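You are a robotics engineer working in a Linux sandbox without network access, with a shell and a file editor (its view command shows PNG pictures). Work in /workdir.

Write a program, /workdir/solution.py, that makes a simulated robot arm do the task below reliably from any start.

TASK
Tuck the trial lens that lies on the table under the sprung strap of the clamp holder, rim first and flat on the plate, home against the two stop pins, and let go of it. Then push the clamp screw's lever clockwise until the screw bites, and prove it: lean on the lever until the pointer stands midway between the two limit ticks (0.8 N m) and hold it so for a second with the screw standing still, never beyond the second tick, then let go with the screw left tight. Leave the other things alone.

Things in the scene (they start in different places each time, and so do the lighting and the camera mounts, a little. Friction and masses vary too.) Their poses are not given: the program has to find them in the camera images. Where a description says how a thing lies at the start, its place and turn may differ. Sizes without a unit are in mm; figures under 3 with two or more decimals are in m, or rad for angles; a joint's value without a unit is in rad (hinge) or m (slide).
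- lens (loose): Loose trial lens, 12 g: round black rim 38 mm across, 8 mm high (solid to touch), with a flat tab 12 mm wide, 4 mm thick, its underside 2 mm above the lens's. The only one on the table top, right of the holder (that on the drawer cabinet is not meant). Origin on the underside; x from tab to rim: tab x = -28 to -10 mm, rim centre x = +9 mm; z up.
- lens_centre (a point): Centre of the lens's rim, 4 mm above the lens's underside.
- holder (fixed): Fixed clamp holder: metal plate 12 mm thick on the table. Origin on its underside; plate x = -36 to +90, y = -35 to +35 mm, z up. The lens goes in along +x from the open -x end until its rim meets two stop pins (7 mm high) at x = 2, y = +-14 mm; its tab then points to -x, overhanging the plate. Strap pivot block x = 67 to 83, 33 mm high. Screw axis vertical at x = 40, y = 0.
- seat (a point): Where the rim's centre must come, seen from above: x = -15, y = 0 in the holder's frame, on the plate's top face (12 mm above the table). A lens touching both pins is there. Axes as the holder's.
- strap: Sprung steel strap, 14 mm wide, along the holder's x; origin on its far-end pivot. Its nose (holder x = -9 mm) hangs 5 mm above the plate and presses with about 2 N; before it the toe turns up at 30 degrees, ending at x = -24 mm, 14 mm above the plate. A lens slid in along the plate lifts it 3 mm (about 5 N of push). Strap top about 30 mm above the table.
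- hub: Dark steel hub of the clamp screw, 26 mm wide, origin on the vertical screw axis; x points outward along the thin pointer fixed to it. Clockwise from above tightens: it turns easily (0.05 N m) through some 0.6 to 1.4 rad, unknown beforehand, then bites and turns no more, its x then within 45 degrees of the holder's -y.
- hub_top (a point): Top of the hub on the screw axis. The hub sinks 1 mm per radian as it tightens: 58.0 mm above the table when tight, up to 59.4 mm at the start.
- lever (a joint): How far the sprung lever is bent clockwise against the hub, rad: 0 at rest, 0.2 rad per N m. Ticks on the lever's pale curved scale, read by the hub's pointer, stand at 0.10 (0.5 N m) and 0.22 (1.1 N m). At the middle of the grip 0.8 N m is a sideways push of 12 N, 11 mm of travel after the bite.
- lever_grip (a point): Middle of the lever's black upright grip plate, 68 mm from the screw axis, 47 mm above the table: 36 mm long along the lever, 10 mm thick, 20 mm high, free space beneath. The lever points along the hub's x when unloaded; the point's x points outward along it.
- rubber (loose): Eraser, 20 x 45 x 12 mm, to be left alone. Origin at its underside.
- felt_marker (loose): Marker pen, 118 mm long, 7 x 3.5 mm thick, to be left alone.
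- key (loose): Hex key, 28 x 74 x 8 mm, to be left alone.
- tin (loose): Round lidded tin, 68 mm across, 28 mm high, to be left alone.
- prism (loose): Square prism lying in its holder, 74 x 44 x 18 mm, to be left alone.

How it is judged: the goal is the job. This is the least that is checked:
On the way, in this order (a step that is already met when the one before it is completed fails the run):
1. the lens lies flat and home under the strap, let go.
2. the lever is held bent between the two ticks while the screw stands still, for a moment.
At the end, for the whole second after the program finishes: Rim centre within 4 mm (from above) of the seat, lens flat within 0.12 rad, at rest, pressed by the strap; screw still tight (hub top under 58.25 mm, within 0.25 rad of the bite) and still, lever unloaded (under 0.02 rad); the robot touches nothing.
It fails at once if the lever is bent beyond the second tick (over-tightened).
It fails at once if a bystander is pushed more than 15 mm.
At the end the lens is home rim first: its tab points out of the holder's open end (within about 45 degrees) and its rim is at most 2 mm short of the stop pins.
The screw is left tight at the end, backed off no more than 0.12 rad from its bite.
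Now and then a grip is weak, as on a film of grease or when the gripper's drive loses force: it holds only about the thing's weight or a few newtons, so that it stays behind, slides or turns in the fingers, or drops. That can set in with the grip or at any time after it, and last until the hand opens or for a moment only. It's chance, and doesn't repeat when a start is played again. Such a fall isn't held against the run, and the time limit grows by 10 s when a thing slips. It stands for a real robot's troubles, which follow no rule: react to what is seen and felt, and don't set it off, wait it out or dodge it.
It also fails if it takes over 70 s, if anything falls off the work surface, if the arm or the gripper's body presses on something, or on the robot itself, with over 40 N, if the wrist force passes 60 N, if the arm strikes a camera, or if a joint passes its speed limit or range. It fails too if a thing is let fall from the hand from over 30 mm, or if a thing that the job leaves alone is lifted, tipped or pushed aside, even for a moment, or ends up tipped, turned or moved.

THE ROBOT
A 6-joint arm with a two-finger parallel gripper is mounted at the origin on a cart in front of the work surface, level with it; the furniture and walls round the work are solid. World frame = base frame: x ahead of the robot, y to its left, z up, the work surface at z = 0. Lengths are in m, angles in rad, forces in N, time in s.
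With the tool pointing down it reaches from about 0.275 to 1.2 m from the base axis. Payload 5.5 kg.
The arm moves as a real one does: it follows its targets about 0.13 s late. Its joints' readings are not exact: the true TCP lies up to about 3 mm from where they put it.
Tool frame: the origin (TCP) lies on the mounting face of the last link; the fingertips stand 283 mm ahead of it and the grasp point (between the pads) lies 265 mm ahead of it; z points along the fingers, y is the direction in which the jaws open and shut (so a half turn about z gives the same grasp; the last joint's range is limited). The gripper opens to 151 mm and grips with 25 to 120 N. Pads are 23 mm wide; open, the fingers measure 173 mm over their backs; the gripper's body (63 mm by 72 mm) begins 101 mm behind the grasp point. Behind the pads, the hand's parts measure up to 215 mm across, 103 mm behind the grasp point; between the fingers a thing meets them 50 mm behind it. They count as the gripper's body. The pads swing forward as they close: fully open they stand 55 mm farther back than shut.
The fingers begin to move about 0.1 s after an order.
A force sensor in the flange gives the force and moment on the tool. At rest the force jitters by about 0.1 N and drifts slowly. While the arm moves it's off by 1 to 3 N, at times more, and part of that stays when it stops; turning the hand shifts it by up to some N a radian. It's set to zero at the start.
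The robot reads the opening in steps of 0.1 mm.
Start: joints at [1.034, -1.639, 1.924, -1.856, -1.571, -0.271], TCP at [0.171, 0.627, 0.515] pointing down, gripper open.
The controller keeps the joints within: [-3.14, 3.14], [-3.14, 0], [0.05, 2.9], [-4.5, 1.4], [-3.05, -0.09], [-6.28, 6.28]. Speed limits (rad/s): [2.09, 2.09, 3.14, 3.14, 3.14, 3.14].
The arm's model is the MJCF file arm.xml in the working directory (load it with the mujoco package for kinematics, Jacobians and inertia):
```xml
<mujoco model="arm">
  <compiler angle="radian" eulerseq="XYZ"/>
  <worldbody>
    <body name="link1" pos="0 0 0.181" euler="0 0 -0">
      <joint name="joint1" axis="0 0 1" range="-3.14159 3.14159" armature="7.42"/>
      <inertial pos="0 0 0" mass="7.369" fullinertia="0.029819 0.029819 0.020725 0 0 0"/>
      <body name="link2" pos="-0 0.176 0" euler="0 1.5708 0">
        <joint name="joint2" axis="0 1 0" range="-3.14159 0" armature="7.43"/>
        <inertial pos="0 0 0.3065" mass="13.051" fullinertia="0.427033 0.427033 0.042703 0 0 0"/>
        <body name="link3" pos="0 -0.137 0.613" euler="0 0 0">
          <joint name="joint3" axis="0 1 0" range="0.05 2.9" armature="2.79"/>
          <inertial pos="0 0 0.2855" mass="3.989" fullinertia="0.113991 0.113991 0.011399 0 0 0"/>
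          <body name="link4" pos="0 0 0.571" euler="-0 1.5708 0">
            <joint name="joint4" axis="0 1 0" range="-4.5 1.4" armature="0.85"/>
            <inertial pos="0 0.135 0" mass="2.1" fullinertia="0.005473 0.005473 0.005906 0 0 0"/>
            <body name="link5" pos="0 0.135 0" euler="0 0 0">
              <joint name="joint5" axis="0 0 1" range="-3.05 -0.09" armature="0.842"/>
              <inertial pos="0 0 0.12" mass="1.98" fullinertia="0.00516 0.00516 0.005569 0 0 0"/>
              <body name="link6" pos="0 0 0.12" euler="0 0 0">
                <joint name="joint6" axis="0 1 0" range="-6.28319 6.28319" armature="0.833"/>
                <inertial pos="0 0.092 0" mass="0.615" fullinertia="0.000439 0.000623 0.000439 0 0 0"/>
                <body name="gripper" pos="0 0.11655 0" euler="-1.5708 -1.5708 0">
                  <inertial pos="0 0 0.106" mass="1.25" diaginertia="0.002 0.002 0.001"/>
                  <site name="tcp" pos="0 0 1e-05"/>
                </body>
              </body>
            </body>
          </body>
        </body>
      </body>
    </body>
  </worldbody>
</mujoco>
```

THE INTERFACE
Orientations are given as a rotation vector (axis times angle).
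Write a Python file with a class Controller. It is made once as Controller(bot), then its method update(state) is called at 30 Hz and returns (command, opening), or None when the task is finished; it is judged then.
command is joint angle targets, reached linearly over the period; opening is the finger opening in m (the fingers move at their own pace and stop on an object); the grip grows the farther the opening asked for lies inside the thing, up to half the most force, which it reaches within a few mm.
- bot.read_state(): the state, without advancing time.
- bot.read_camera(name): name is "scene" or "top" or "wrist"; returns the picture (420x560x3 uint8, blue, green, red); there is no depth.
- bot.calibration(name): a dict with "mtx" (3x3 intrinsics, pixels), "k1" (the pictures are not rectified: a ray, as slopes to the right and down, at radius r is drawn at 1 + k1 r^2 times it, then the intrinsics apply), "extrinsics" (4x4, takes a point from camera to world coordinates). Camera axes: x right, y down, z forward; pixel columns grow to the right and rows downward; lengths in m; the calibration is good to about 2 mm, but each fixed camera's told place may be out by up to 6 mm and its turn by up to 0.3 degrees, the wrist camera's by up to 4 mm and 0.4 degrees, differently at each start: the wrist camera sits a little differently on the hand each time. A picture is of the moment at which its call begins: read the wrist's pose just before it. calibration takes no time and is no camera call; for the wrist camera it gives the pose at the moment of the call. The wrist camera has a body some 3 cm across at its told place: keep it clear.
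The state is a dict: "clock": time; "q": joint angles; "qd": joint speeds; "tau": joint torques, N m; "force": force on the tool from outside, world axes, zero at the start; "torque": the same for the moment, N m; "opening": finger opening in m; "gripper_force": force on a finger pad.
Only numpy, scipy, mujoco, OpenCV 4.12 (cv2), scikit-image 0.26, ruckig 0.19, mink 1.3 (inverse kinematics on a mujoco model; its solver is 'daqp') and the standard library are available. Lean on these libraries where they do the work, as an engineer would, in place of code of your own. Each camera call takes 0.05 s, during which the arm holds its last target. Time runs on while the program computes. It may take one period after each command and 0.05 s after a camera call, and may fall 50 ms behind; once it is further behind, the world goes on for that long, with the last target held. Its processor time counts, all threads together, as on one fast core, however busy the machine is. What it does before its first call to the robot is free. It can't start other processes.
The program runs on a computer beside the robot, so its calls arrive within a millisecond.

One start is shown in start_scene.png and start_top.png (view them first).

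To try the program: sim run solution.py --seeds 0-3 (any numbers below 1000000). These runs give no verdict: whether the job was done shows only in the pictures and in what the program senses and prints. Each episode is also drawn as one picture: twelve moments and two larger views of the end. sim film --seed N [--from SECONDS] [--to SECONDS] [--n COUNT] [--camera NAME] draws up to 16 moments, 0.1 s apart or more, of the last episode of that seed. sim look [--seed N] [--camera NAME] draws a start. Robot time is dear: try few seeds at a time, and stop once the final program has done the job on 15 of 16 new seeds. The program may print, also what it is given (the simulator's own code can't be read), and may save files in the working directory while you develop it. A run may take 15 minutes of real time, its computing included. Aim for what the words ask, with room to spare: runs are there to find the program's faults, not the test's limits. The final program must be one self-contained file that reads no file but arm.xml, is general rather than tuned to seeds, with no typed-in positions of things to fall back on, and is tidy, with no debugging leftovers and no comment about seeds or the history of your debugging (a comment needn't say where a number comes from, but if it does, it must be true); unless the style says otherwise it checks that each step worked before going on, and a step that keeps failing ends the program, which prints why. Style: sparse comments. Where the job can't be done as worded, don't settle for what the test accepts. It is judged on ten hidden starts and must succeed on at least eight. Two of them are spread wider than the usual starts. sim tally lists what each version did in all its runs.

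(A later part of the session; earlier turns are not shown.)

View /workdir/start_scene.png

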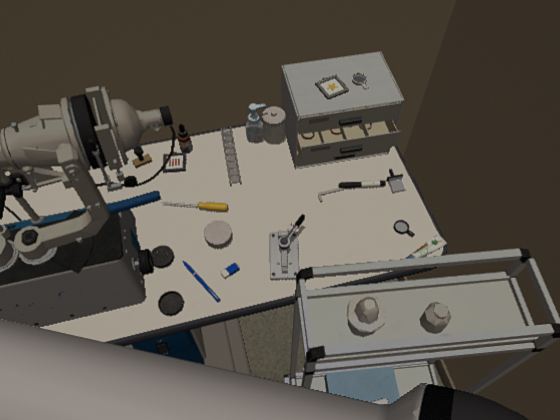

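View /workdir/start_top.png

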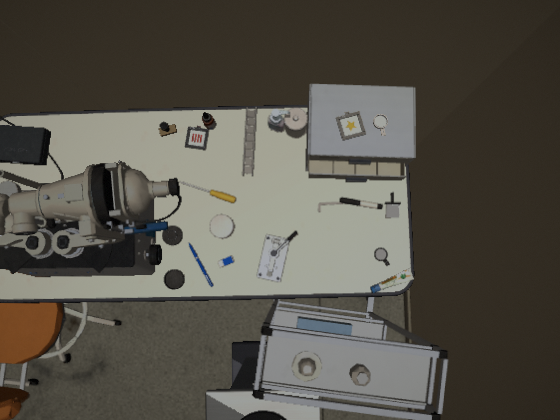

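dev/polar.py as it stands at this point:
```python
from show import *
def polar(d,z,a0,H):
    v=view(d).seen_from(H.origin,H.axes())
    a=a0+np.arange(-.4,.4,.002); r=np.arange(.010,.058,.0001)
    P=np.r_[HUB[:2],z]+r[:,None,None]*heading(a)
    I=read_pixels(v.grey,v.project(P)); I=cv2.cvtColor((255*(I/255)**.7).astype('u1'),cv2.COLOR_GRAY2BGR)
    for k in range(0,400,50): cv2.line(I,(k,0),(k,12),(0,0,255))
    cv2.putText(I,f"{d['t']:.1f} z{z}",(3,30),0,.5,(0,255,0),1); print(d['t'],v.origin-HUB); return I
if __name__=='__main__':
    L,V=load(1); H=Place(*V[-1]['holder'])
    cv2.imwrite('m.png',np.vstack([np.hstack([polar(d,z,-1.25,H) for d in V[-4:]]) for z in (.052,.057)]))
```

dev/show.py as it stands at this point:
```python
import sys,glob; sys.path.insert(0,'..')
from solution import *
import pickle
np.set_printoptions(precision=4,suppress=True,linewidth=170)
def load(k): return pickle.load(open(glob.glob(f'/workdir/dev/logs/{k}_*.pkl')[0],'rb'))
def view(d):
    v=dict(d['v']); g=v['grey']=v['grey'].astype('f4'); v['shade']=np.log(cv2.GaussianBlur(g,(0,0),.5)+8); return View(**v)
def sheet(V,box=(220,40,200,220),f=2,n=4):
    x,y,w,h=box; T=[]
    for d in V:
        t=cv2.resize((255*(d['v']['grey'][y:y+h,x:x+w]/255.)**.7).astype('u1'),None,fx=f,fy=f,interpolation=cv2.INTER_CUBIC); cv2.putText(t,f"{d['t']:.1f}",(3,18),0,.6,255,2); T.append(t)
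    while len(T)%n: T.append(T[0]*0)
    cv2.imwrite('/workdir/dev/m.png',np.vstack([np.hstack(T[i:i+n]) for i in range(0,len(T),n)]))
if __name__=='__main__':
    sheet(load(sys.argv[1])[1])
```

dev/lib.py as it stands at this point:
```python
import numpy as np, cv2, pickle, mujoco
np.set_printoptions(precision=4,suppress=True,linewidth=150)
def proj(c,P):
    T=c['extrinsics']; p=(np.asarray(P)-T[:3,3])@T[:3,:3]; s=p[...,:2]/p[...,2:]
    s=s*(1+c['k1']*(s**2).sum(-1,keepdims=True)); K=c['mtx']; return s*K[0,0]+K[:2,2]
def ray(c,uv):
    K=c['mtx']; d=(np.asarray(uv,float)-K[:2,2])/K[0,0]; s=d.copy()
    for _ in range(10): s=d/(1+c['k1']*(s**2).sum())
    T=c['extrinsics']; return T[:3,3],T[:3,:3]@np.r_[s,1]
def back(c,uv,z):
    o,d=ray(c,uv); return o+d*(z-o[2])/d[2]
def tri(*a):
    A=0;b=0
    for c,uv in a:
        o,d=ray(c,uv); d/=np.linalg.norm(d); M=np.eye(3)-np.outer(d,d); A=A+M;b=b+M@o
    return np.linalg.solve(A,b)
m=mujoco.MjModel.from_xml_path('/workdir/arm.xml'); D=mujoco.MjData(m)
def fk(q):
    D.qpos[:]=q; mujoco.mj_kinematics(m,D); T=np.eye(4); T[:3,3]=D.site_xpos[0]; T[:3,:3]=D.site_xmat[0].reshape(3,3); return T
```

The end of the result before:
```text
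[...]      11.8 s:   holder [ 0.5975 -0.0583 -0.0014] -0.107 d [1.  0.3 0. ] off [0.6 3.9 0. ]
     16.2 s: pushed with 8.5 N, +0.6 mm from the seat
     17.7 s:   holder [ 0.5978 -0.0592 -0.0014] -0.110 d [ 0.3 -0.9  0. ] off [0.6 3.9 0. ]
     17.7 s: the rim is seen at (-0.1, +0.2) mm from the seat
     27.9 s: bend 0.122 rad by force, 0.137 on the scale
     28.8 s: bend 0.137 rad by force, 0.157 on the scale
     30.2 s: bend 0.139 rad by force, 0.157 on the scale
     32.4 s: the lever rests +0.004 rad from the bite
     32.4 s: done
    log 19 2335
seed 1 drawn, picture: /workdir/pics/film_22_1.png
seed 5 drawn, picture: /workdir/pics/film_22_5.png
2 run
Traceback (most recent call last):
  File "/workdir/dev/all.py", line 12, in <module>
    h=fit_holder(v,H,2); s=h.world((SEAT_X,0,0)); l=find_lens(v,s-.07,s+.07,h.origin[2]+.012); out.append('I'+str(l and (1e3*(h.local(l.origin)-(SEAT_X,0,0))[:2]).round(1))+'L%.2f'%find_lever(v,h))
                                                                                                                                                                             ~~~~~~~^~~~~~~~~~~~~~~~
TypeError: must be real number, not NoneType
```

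```bash
cd /workdir/dev; python -c "
from polar import *
for k in (5,6,7,8,9,10,11,12,13,15,16,17,18,19):
  L,V=load(k); H=Place(*V[-1]['holder']); o=[]
  for d in V[-4:-1]:
    if d['op']<.001:
      h=d['pose'][3]-H.yaw+np.pi; p,b=read_scale(view(d),H,h); o.append((round(b,3).item(),round(p-h-b,3).item()))
  print(k,o)
L,V=load(18); H=Place(*V[-1]['holder']); hub=H.world(HUB)
for p,a,o,st in L[::3]:
  if 19.5<st['clock']<31.5: print(round(st['clock'],2),a[:3],round(a[3]-H.yaw+np.pi,3),round(a[4],2),st['force'].round(1),st['torque'].round(2),round(st['torque'][2]+np.cross(a[:3]-hub,st['force'])[2],3))
a=V[-2]['pose'][3]-H.yaw+np.pi+.1
cv2.imwrite('m.png',np.hstack([polar(d,.055,a,H) for d in V[-4:]]))
"
```

View /workdir/dev/m.png

```text
5 [(0.131, 0.031), (0.159, 0.037), (0.157, 0.037)]
6 [(0.143, 0.011), (0.165, 0.019), (0.163, 0.019)]
7 [(0.137, 0.019), (0.163, 0.027), (0.161, 0.027)]
8 [(0.137, 0.045), (0.161, 0.043), (0.161, 0.045)]
9 [(0.141, 0.007), (0.155, 0.011), (0.153, 0.011)]
10 [(0.145, 0.019), (0.165, 0.019), (0.163, 0.019)]
11 [(0.131, 0.033), (0.161, 0.033), (0.159, 0.039)]
12 [(0.155, 0.037), (0.163, 0.037), (0.165, 0.037)]
13 [(0.129, 0.025), (0.163, 0.025), (0.161, 0.025)]
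15 [(0.159, 0.019), (0.155, 0.021)]
16 [(0.151, 0.027), (0.151, 0.029)]
17 [(0.147, 0.031), (0.161, 0.031), (0.161, 0.031)]
18 [(0.121, 0.011), (0.151, 0.019), (0.151, 0.017)]
19 [(0.137, 0.023), (0.157, 0.025), (0.157, 0.025)]
19.55 [ 0.6848 -0.0692  0.0735] 0.355 0.24 [-2.7  5.9  0.2] [-0.42  0.69 -0.11] 0.126
19.65 [ 0.6927 -0.0679  0.0733] 0.177 0.25 [-3.2  5.8  1. ] [-0.28  0.79 -0.11] 0.183
19.75 [ 0.7002 -0.0666  0.0732] 0.008 0.27 [-2.1  5.4  0.7] [-0.14  0.87 -0.09] 0.218
19.85 [ 0.7065 -0.0654  0.0732] -0.133 0.28 [-1.3  6.3  0.1] [ 0.01  0.9  -0.07] 0.324
19.95 [ 0.7112 -0.0645  0.0733] -0.238 0.29 [-1.   6.6  0.5] [ 0.13  0.93 -0.07] 0.374
20.05 [ 0.7142 -0.0639  0.0733] -0.305 0.3 [-1.2  6.4  0.3] [ 0.19  0.93 -0.05] 0.405
20.15 [ 0.7156 -0.0637  0.0734] -0.336 0.3 [-0.9  6.3  0.6] [ 0.2   0.95 -0.05] 0.402
20.25 [ 0.7161 -0.0637  0.0732] -0.346 0.3 [-0.7  6.   0.9] [ 0.16  0.95 -0.07] 0.36
20.35 [ 0.7164 -0.0637  0.0709] -0.349 0.3 [-0.5  6.   1.1] [ 0.16  0.94 -0.09] 0.339
20.45 [ 0.7163 -0.0638  0.0662] -0.35 0.3 [ 0.1  6.  -0.1] [ 0.16  0.98 -0.06] 0.373
20.55 [ 0.7161 -0.0637  0.0628] -0.35 0.3 [-0.3  5.7  0.6] [ 0.17  1.   -0.08] 0.333
20.65 [ 0.7162 -0.0637  0.0618] -0.35 0.3 [-0.3  5.6  0.8] [ 0.16  0.98 -0.07] 0.336
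20.75 [ 0.7162 -0.0637  0.0615] -0.35 0.3 [-0.4  5.4  1.1] [ 0.17  0.98 -0.07] 0.317
20.85 [ 0.7162 -0.0637  0.0615] -0.35 0.3 [-0.6  5.5  1.2] [ 0.15  0.97 -0.07] 0.328
20.95 [ 0.7163 -0.0637  0.0614] -0.35 0.3 [-0.5  5.3  1.3] [ 0.17  0.98 -0.07] 0.315
21.05 [ 0.7163 -0.0638  0.0605] -0.35 0.3 [-0.4  5.5  1.4] [ 0.17  0.97 -0.08] 0.321
21.15 [ 0.7163 -0.0637  0.0585] -0.35 0.3 [-0.3  5.7  0.4] [ 0.17  0.97 -0.07] 0.341
21.25 [ 0.7163 -0.0638  0.0561] -0.35 0.3 [-0.3  5.8  0.6] [ 0.19  0.95 -0.08] 0.338
21.35 [ 0.7163 -0.0637  0.0536] -0.35 0.3 [-0.7  6.1  0.9] [ 0.16  0.98 -0.08] 0.365
21.45 [ 0.7163 -0.0637  0.0511] -0.35 0.3 [-0.5  5.9  1.1] [ 0.17  0.99 -0.07] 0.361
21.55 [ 0.7163 -0.0638  0.0486] -0.35 0.3 [-0.4  6.4  1.2] [ 0.16  0.97 -0.07] 0.395
21.65 [ 0.7163 -0.0637  0.0461] -0.35 0.3 [-0.4  6.2  1. ] [ 0.17  0.97 -0.09] 0.361
21.75 [ 0.7163 -0.0637  0.0436] -0.35 0.3 [-0.4  5.9  1. ] [ 0.16  0.95 -0.09] 0.341
21.85 [ 0.7162 -0.0637  0.0415] -0.35 0.3 [-0.3  6.1  1. ] [ 0.19  0.98 -0.07] 0.366
21.95 [ 0.7162 -0.0637  0.0407] -0.35 0.3 [-0.5  6.   0.7] [ 0.17  0.98 -0.07] 0.365
22.05 [ 0.7162 -0.0637  0.0405] -0.35 0.3 [-0.5  5.8  0.8] [ 0.18  0.98 -0.06] 0.357
22.15 [ 0.7163 -0.064   0.0405] -0.353 0.3 [-0.7  6.1  0.9] [ 0.17  0.98 -0.06] 0.384
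22.25 [ 0.7163 -0.0651  0.0405] -0.368 0.3 [0. 6. 1.] [ 0.18  0.98 -0.08] 0.359
22.35 [ 0.7164 -0.0671  0.0405] -0.396 0.3 [-0.5  5.9  1.2] [ 0.21  0.96 -0.07] 0.355
22.45 [ 0.7165 -0.0695  0.0405] -0.429 0.3 [-0.2  5.9  0.6] [ 0.24  0.96 -0.06] 0.363
22.55 [ 0.7164 -0.0719  0.0405] -0.464 0.3 [-0.1  6.   0.5] [ 0.27  0.94 -0.08] 0.351
22.65 [ 0.7163 -0.0744  0.0405] -0.498 0.3 [-0.   6.7  1. ] [0.67 0.82 0.04] 0.516
22.75 [ 0.7161 -0.0769  0.0405] -0.533 0.3 [0.9 6.7 0.6] [0.71 0.77 0.05] 0.535
22.85 [ 0.7158 -0.0794  0.0405] -0.568 0.3 [1.  6.9 0.5] [0.72 0.73 0.06] 0.561
22.95 [ 0.7155 -0.0819  0.0405] -0.603 0.3 [1.2 7.2 1.2] [0.76 0.71 0.05] 0.579
23.05 [ 0.715  -0.0844  0.0405] -0.638 0.3 [0.8 7.1 0.1] [0.77 0.68 0.04] 0.555
23.15 [ 0.7144 -0.0868  0.0405] -0.673 0.3 [1.  6.3 0.2] [0.8  0.61 0.05] 0.509
23.25 [ 0.7138 -0.0893  0.0405] -0.708 0.3 [1.2 6.1 0.3] [0.83 0.63 0.07] 0.52
23.35 [ 0.713  -0.0917  0.0405] -0.743 0.3 [0.8 6.  0.3] [0.86 0.62 0.06] 0.495
23.45 [ 0.7122 -0.0941  0.0404] -0.778 0.3 [1.3 6.6 0.2] [0.89 0.59 0.05] 0.533
23.55 [ 0.7113 -0.0965  0.0404] -0.813 0.3 [1.5 6.1 0. ] [0.91 0.56 0.06] 0.514
23.65 [ 0.7103 -0.0988  0.0405] -0.848 0.3 [ 1.1  5.8 -0.1] [0.93 0.52 0.06] 0.475
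23.75 [ 0.7093 -0.1011  0.0404] -0.883 0.3 [ 1.6  5.5 -0.3] [0.92 0.5  0.07] 0.486
23.85 [ 0.7081 -0.1034  0.0404] -0.918 0.3 [ 2.1  5.1 -0.2] [0.96 0.47 0.06] 0.458
23.95 [ 0.7069 -0.1056  0.0404] -0.953 0.3 [ 2.1  6.2 -0.4] [0.98 0.44 0.06] 0.527
24.05 [ 0.7056 -0.1077  0.0404] -0.988 0.3 [ 1.8  5.2 -0.7] [0.99 0.41 0.07] 0.459
24.15 [ 0.7042 -0.1099  0.0404] -1.023 0.3 [1.8 5.3 0.1] [1.01 0.38 0.07] 0.463
24.25 [ 0.7028 -0.112   0.0404] -1.058 0.3 [2.3 4.9 0.1] [1.03 0.37 0.07] 0.448
24.35 [ 0.7013 -0.114   0.0404] -1.093 0.3 [ 2.1  4.  -0.3] [1.03 0.33 0.08] 0.408
24.45 [ 0.6997 -0.116   0.0404] -1.128 0.3 [ 2.3  4.5 -0.2] [1.07 0.3  0.07] 0.427
24.55 [ 0.698  -0.1179  0.0404] -1.163 0.3 [ 2.6  4.5 -1. ] [1.07 0.26 0.08] 0.451
24.65 [ 0.6963 -0.1197  0.0404] -1.198 0.3 [ 2.4  5.  -0.8] [1.04 0.2  0.07] 0.452
24.75 [ 0.6945 -0.1215  0.0404] -1.233 0.3 [ 2.9  4.8 -1.3] [1.12 0.21 0.07] 0.459
24.85 [ 0.6927 -0.1233  0.0404] -1.268 0.3 [ 2.8  3.8 -0.1] [1.14 0.14 0.08] 0.42
24.95 [ 0.6908 -0.1249  0.0404] -1.303 0.3 [ 2.8  4.5 -1.3] [1.2  0.09 0.11] 0.47
25.05 [ 0.6888 -0.1265  0.0404] -1.338 0.3 [ 2.5  4.1 -0.9] [1.25 0.01 0.12] 0.441
25.15 [ 0.6867 -0.1281  0.0404] -1.373 0.3 [ 3.2  4.2 -0.5] [ 1.09 -0.14  0.14] 0.504
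25.25 [ 0.6846 -0.1293  0.0402] -1.408 0.28 [ 2.9  4.6 -1.2] [ 1.34 -0.2   0.15] 0.513
25.35 [ 0.6826 -0.1305  0.04  ] -1.443 0.24 [ 3.8  6.  -2.4] [ 2.05 -0.58  0.24] 0.698
25.45 [ 0.6816 -0.132   0.0404] -1.47 0.21 [ 5.8  2.9 -0.4] [ 1.71 -1.07  0.23] 0.709
25.55 [ 0.6823 -0.1318  0.0406] -1.461 0.22 [5.6 1.9 1.8] [ 0.23 -1.38  0.27] 0.685
25.65 [ 0.6826 -0.1314  0.0407] -1.457 0.23 [5.5 1.5 2. ] [ 0.05 -1.33  0.28] 0.674
25.75 [ 0.6826 -0.1313  0.0407] -1.455 0.23 [5.6 1.5 2. ] [ 0.03 -1.3   0.25] 0.653
25.85 [ 0.6827 -0.1313  0.0407] -1.455 0.23 [5.8 1.6 2. ] [ 0.06 -1.29  0.26] 0.677
25.95 [ 0.6826 -0.1313  0.0407] -1.455 0.23 [5.5 1.7 2.2] [ 0.06 -1.25  0.25] 0.659
26.05 [ 0.6826 -0.1314  0.0408] -1.455 0.23 [5.5 2.4 1.1] [ 0.52 -1.15  0.26] 0.69
26.15 [ 0.6823 -0.1315  0.0408] -1.457 0.23 [5.1 3.  0. ] [ 0.7  -1.22  0.27] 0.7
26.25 [ 0.6817 -0.1317  0.0407] -1.466 0.22 [ 6.1  3.3 -1.2] [ 0.96 -1.39  0.3 ] 0.81
26.35 [ 0.6808 -0.1321  0.0406] -1.479 0.2 [ 6.4  4.3 -2.2] [ 1.48 -1.57  0.3 ] 0.854
26.45 [ 0.6799 -0.1325  0.0405] -1.493 0.18 [ 6.3  5.5 -3.3] [ 1.93 -1.79  0.33] 0.924
26.55 [ 0.6789 -0.1329  0.0404] -1.508 0.16 [ 7.1  6.  -4.2] [ 2.27 -2.08  0.31] 0.971
26.65 [ 0.6779 -0.1333  0.0403] -1.523 0.14 [ 7.9  7.  -4.2] [ 2.53 -2.36  0.29] 1.025
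26.75 [ 0.677  -0.1337  0.0403] -1.538 0.12 [ 8.2  7.6 -5.5] [ 2.76 -2.66  0.25] 1.023
26.85 [ 0.6761 -0.1341  0.0403] -1.552 0.1 [ 8.8  8.4 -5.7] [ 2.97 -2.91  0.21] 1.048
26.95 [ 0.6755 -0.1344  0.0403] -1.561 0.08 [ 9.4  9.  -6.4] [ 3.14 -3.04  0.17] 1.062
27.05 [ 0.6753 -0.1345  0.0403] -1.565 0.08 [ 9.5  9.  -6.1] [ 3.08 -3.15  0.15] 1.046
27.15 [ 0.6753 -0.1345  0.0404] -1.566 0.07 [ 9.8  8.3 -6.3] [ 2.9  -3.23  0.17] 1.061
27.25 [ 0.6752 -0.1345  0.0404] -1.566 0.07 [ 9.8  8.3 -6.2] [ 2.83 -3.26  0.16] 1.054
27.35 [ 0.6752 -0.1345  0.0404] -1.566 0.07 [ 9.9  8.1 -6.1] [ 2.82 -3.26  0.16] 1.05
27.5 [ 0.6752 -0.1345  0.0404] -1.566 0.07 [ 9.7  8.2 -6.4] [ 2.79 -3.27  0.14] 1.028
27.6 [ 0.6751 -0.1345  0.0404] -1.567 0.07 [10.1  8.3 -6.2] [ 2.78 -3.31  0.15] 1.06
27.7 [ 0.6747 -0.1347  0.0404] -1.574 0.06 [10.6  8.2 -5.9] [ 2.71 -3.43  0.13] 1.062
27.8 [ 0.674  -0.135   0.0404] -1.585 0.05 [10.3  8.5 -6.1] [ 2.86 -3.57  0.08] 1.005
27.9 [ 0.6733 -0.1354  0.0404] -1.597 0.03 [10.8  9.  -6.3] [ 3.06 -3.63  0.  ] 0.977
28.0 [ 0.673  -0.1356  0.0405] -1.602 0.02 [10.8  9.1 -5.6] [ 3.06 -3.71 -0.01] 0.967
28.1 [ 0.6729 -0.1357  0.0405] -1.604 0.02 [11.2  9.1 -5.4] [ 2.93 -3.73 -0.03] 0.976
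28.2 [ 0.6729 -0.1357  0.0405] -1.605 0.02 [11.3  8.9 -5.6] [ 2.78 -3.81 -0.02] 0.978
28.3 [ 0.6729 -0.1357  0.0405] -1.605 0.02 [11.4  8.7 -5.6] [ 2.74 -3.82 -0.01] 0.993
28.45 [ 0.6729 -0.1357  0.0405] -1.605 0.02 [11.3  8.7 -5.6] [ 2.74 -3.82 -0.02] 0.978
28.55 [ 0.6729 -0.1357  0.0405] -1.605 0.02 [11.2  8.4 -5.8] [ 2.72 -3.84 -0.01] 0.972
28.65 [ 0.6729 -0.1357  0.0405] -1.605 0.02 [11.1  8.5 -5.7] [ 2.73 -3.82 -0.02] 0.962
28.75 [ 0.6729 -0.1357  0.0405] -1.605 0.02 [11.5  8.5 -5.6] [ 2.71 -3.81 -0.02] 0.98
28.85 [ 0.6729 -0.1357  0.0405] -1.605 0.02 [11.4  8.6 -5.8] [ 2.71 -3.82 -0.02] 0.978
28.95 [ 0.6729 -0.1357  0.0405] -1.605 0.02 [11.4  8.6 -5.6] [ 2.69 -3.81 -0.02] 0.983
29.05 [ 0.6729 -0.1357  0.0405] -1.605 0.02 [11.4  8.5 -5.8] [ 2.71 -3.8  -0.01] 0.986
29.15 [ 0.6729 -0.1357  0.0405] -1.605 0.02 [11.5  8.6 -5.8] [ 2.7  -3.82 -0.02] 0.985
29.25 [ 0.6729 -0.1357  0.0405] -1.605 0.02 [11.4  8.5 -5.5] [ 2.71 -3.82 -0.01] 0.985
29.35 [ 0.6729 -0.1357  0.0405] -1.605 0.02 [11.3  8.3 -5.9] [ 2.69 -3.79 -0.02] 0.966
29.45 [ 0.6729 -0.1357  0.0405] -1.605 0.02 [11.4  8.5 -5.7] [ 2.68 -3.81 -0.01] 0.985
29.55 [ 0.6729 -0.1357  0.0405] -1.605 0.02 [11.3  8.6 -5.5] [ 2.68 -3.8  -0.01] 0.983
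29.65 [ 0.6729 -0.1357  0.0405] -1.605 0.02 [11.2  8.5 -5.7] [ 2.67 -3.8  -0.02] 0.965
29.75 [ 0.6729 -0.1357  0.0405] -1.605 0.02 [11.5  8.5 -5.5] [ 2.68 -3.79 -0.02] 0.982
29.9 [ 0.6729 -0.1357  0.0405] -1.605 0.02 [11.3  8.5 -5.6] [ 2.67 -3.81 -0.01] 0.984
30.0 [ 0.6729 -0.1356  0.0405] -1.604 0.02 [11.3  8.7 -5.9] [ 2.88 -3.74 -0.03] 0.97
30.1 [ 0.6734 -0.1356  0.0405] -1.597 0.03 [10.1  8.6 -4.1] [ 3.   -3.5   0.02] 0.935
30.2 [ 0.6747 -0.1353  0.0406] -1.579 0.05 [ 9.6  6.8 -2.8] [ 2.23 -3.24  0.11] 0.947
30.3 [ 0.6763 -0.1348  0.0408] -1.557 0.09 [ 9.2  4.7 -0.5] [ 1.38 -2.97  0.23] 0.98
30.4 [ 0.6779 -0.1342  0.0409] -1.532 0.13 [ 8.7  3.7 -0. ] [ 0.85 -2.58  0.27] 0.958
30.5 [ 0.6796 -0.1335  0.041 ] -1.508 0.16 [7.7 1.9 1.8] [ 0.28 -2.2   0.32] 0.874
30.6 [ 0.6812 -0.1328  0.0411] -1.483 0.2 [6.7 0.9 3.1] [-0.18 -1.81  0.31] 0.763
30.7 [ 0.6826 -0.1319  0.0411] -1.458 0.23 [4.6 1.6 2.6] [ 0.13 -1.19  0.25] 0.6
30.8 [ 0.6839 -0.1308  0.0409] -1.433 0.26 [3.3 1.7 2.7] [ 0.51 -0.53  0.15] 0.42
30.9 [ 0.6851 -0.1296  0.0407] -1.408 0.29 [1.7 2.9 1. ] [0.85 0.03 0.07] 0.292
31.0 [ 0.6861 -0.1284  0.0404] -1.383 0.3 [1.  2.8 0.6] [ 0.94  0.43 -0.03] 0.144
31.1 [ 0.6871 -0.1277  0.0404] -1.366 0.3 [1.3 3.  0.4] [ 0.9   0.42 -0.02] 0.187
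31.2 [ 0.6875 -0.1275  0.0405] -1.359 0.3 [0.9 3.3 0.6] [ 0.88  0.41 -0.01] 0.184
31.3 [ 0.6875 -0.1274  0.042 ] -1.357 0.3 [ 1.1  2.8 -0.3] [ 0.93  0.44 -0.01] 0.176
31.4 [ 0.6874 -0.1274  0.0483] -1.357 0.3 [0.8 3.1 0. ] [ 0.93  0.43 -0.02] 0.165
27.3833 [-0.0065  0.0444  0.2022]
28.3667 [-0.0051  0.0318  0.2086]
29.8167 [-0.0051  0.0318  0.2087]
31.9333 [-0.0254  0.0856  0.2056]
```

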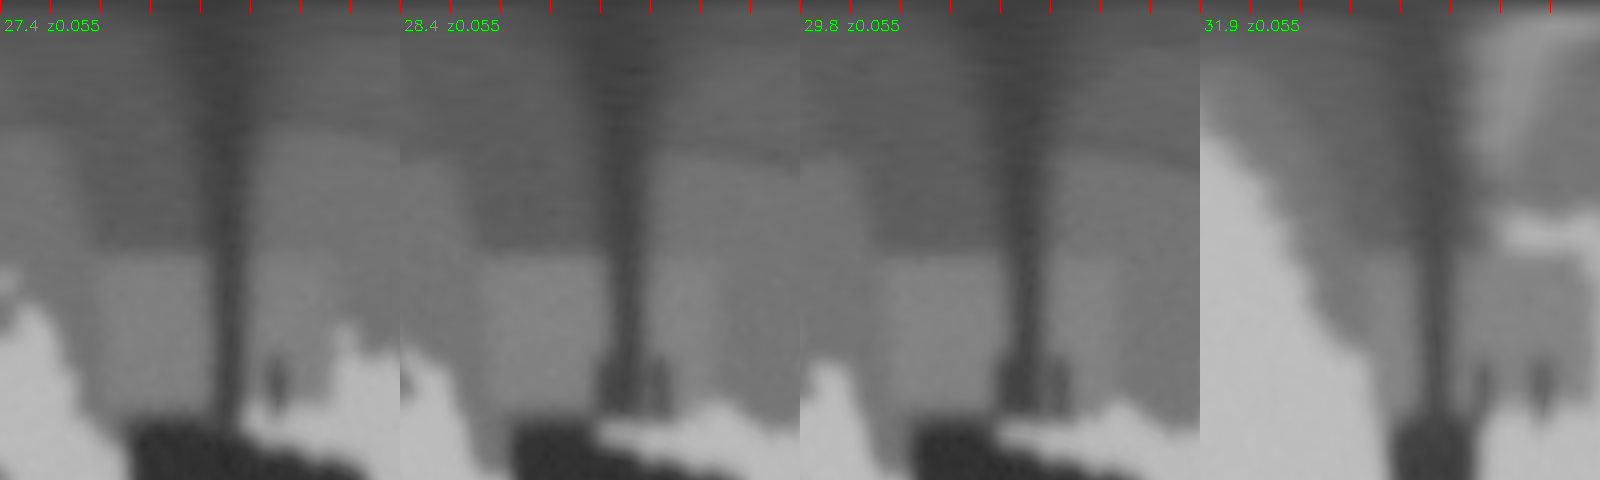

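```bash
cd /workdir/dev; python -c "
from show import *
import pickle
from lib import proj
A=load(15)[1][1]; v=view(A); print(v.origin)
d=pickle.load(open('s0_0.pkl','rb'))
pts=[(.730,-.138,.145),(.730,-.138,.08),(.722,-.398,.145),(.772,-.142,.21),(.772,-.142,0),(.725,-.27,.145)]
def draw(I,f,box,s):
    x,y,w,h=box; I=cv2.resize((255*(I[y:y+h,x:x+w]/255.)**.6).astype('u1'),None,fx=s,fy=s,interpolation=cv2.INTER_CUBIC)
    if I.ndim==2: I=cv2.cvtColor(I,cv2.COLOR_GRAY2BGR)
    for i,p in enumerate(pts):
        u=((f(np.array(p))-[x,y]+.5)*s).astype(int); cv2.circle(I,tuple(map(int,u)),4,(0,0,255),1); cv2.putText(I,str(i),(int(u[0])+5,int(u[1])),0,.5,(0,0,255))
    return I
R=[draw(A['v']['grey'],v.project,(300,0,260,80),6)]
for dd in load(18)[1][-1:]+load(15)[1][-2:-1]+load(9)[1][1:2]: print(view(dd).origin,[view(dd).project(np.array(p)).round() for p in pts])
dd=load(15)[1][-2]; R.append(draw(dd['v']['grey'],view(dd).project,(300,220,260,200),6))
cv2.imwrite('m.png',np.vstack(R))
"
```

View /workdir/dev/m.png

```text
[ 0.6577 -0.0952  0.4235]
[0.5993 0.0075 0.2591] [array([362., 318.]), array([347., 252.]), array([232., 421.]), array([435., 434.]), array([364., 214.]), array([278., 384.])]
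[ 0.6012 -0.1192  0.264 ] [array([509., 261.]), array([443., 213.]), array([272., 513.]), array([709., 410.]), array([434., 203.]), array([360., 423.])]
[ 0.6052 -0.2122  0.2985] [array([ 325., -287.]), array([ 312., -162.]), array([672., 141.]), array([  797., -2123.]), array([ 340., -129.]), array([546., -39.])]
```

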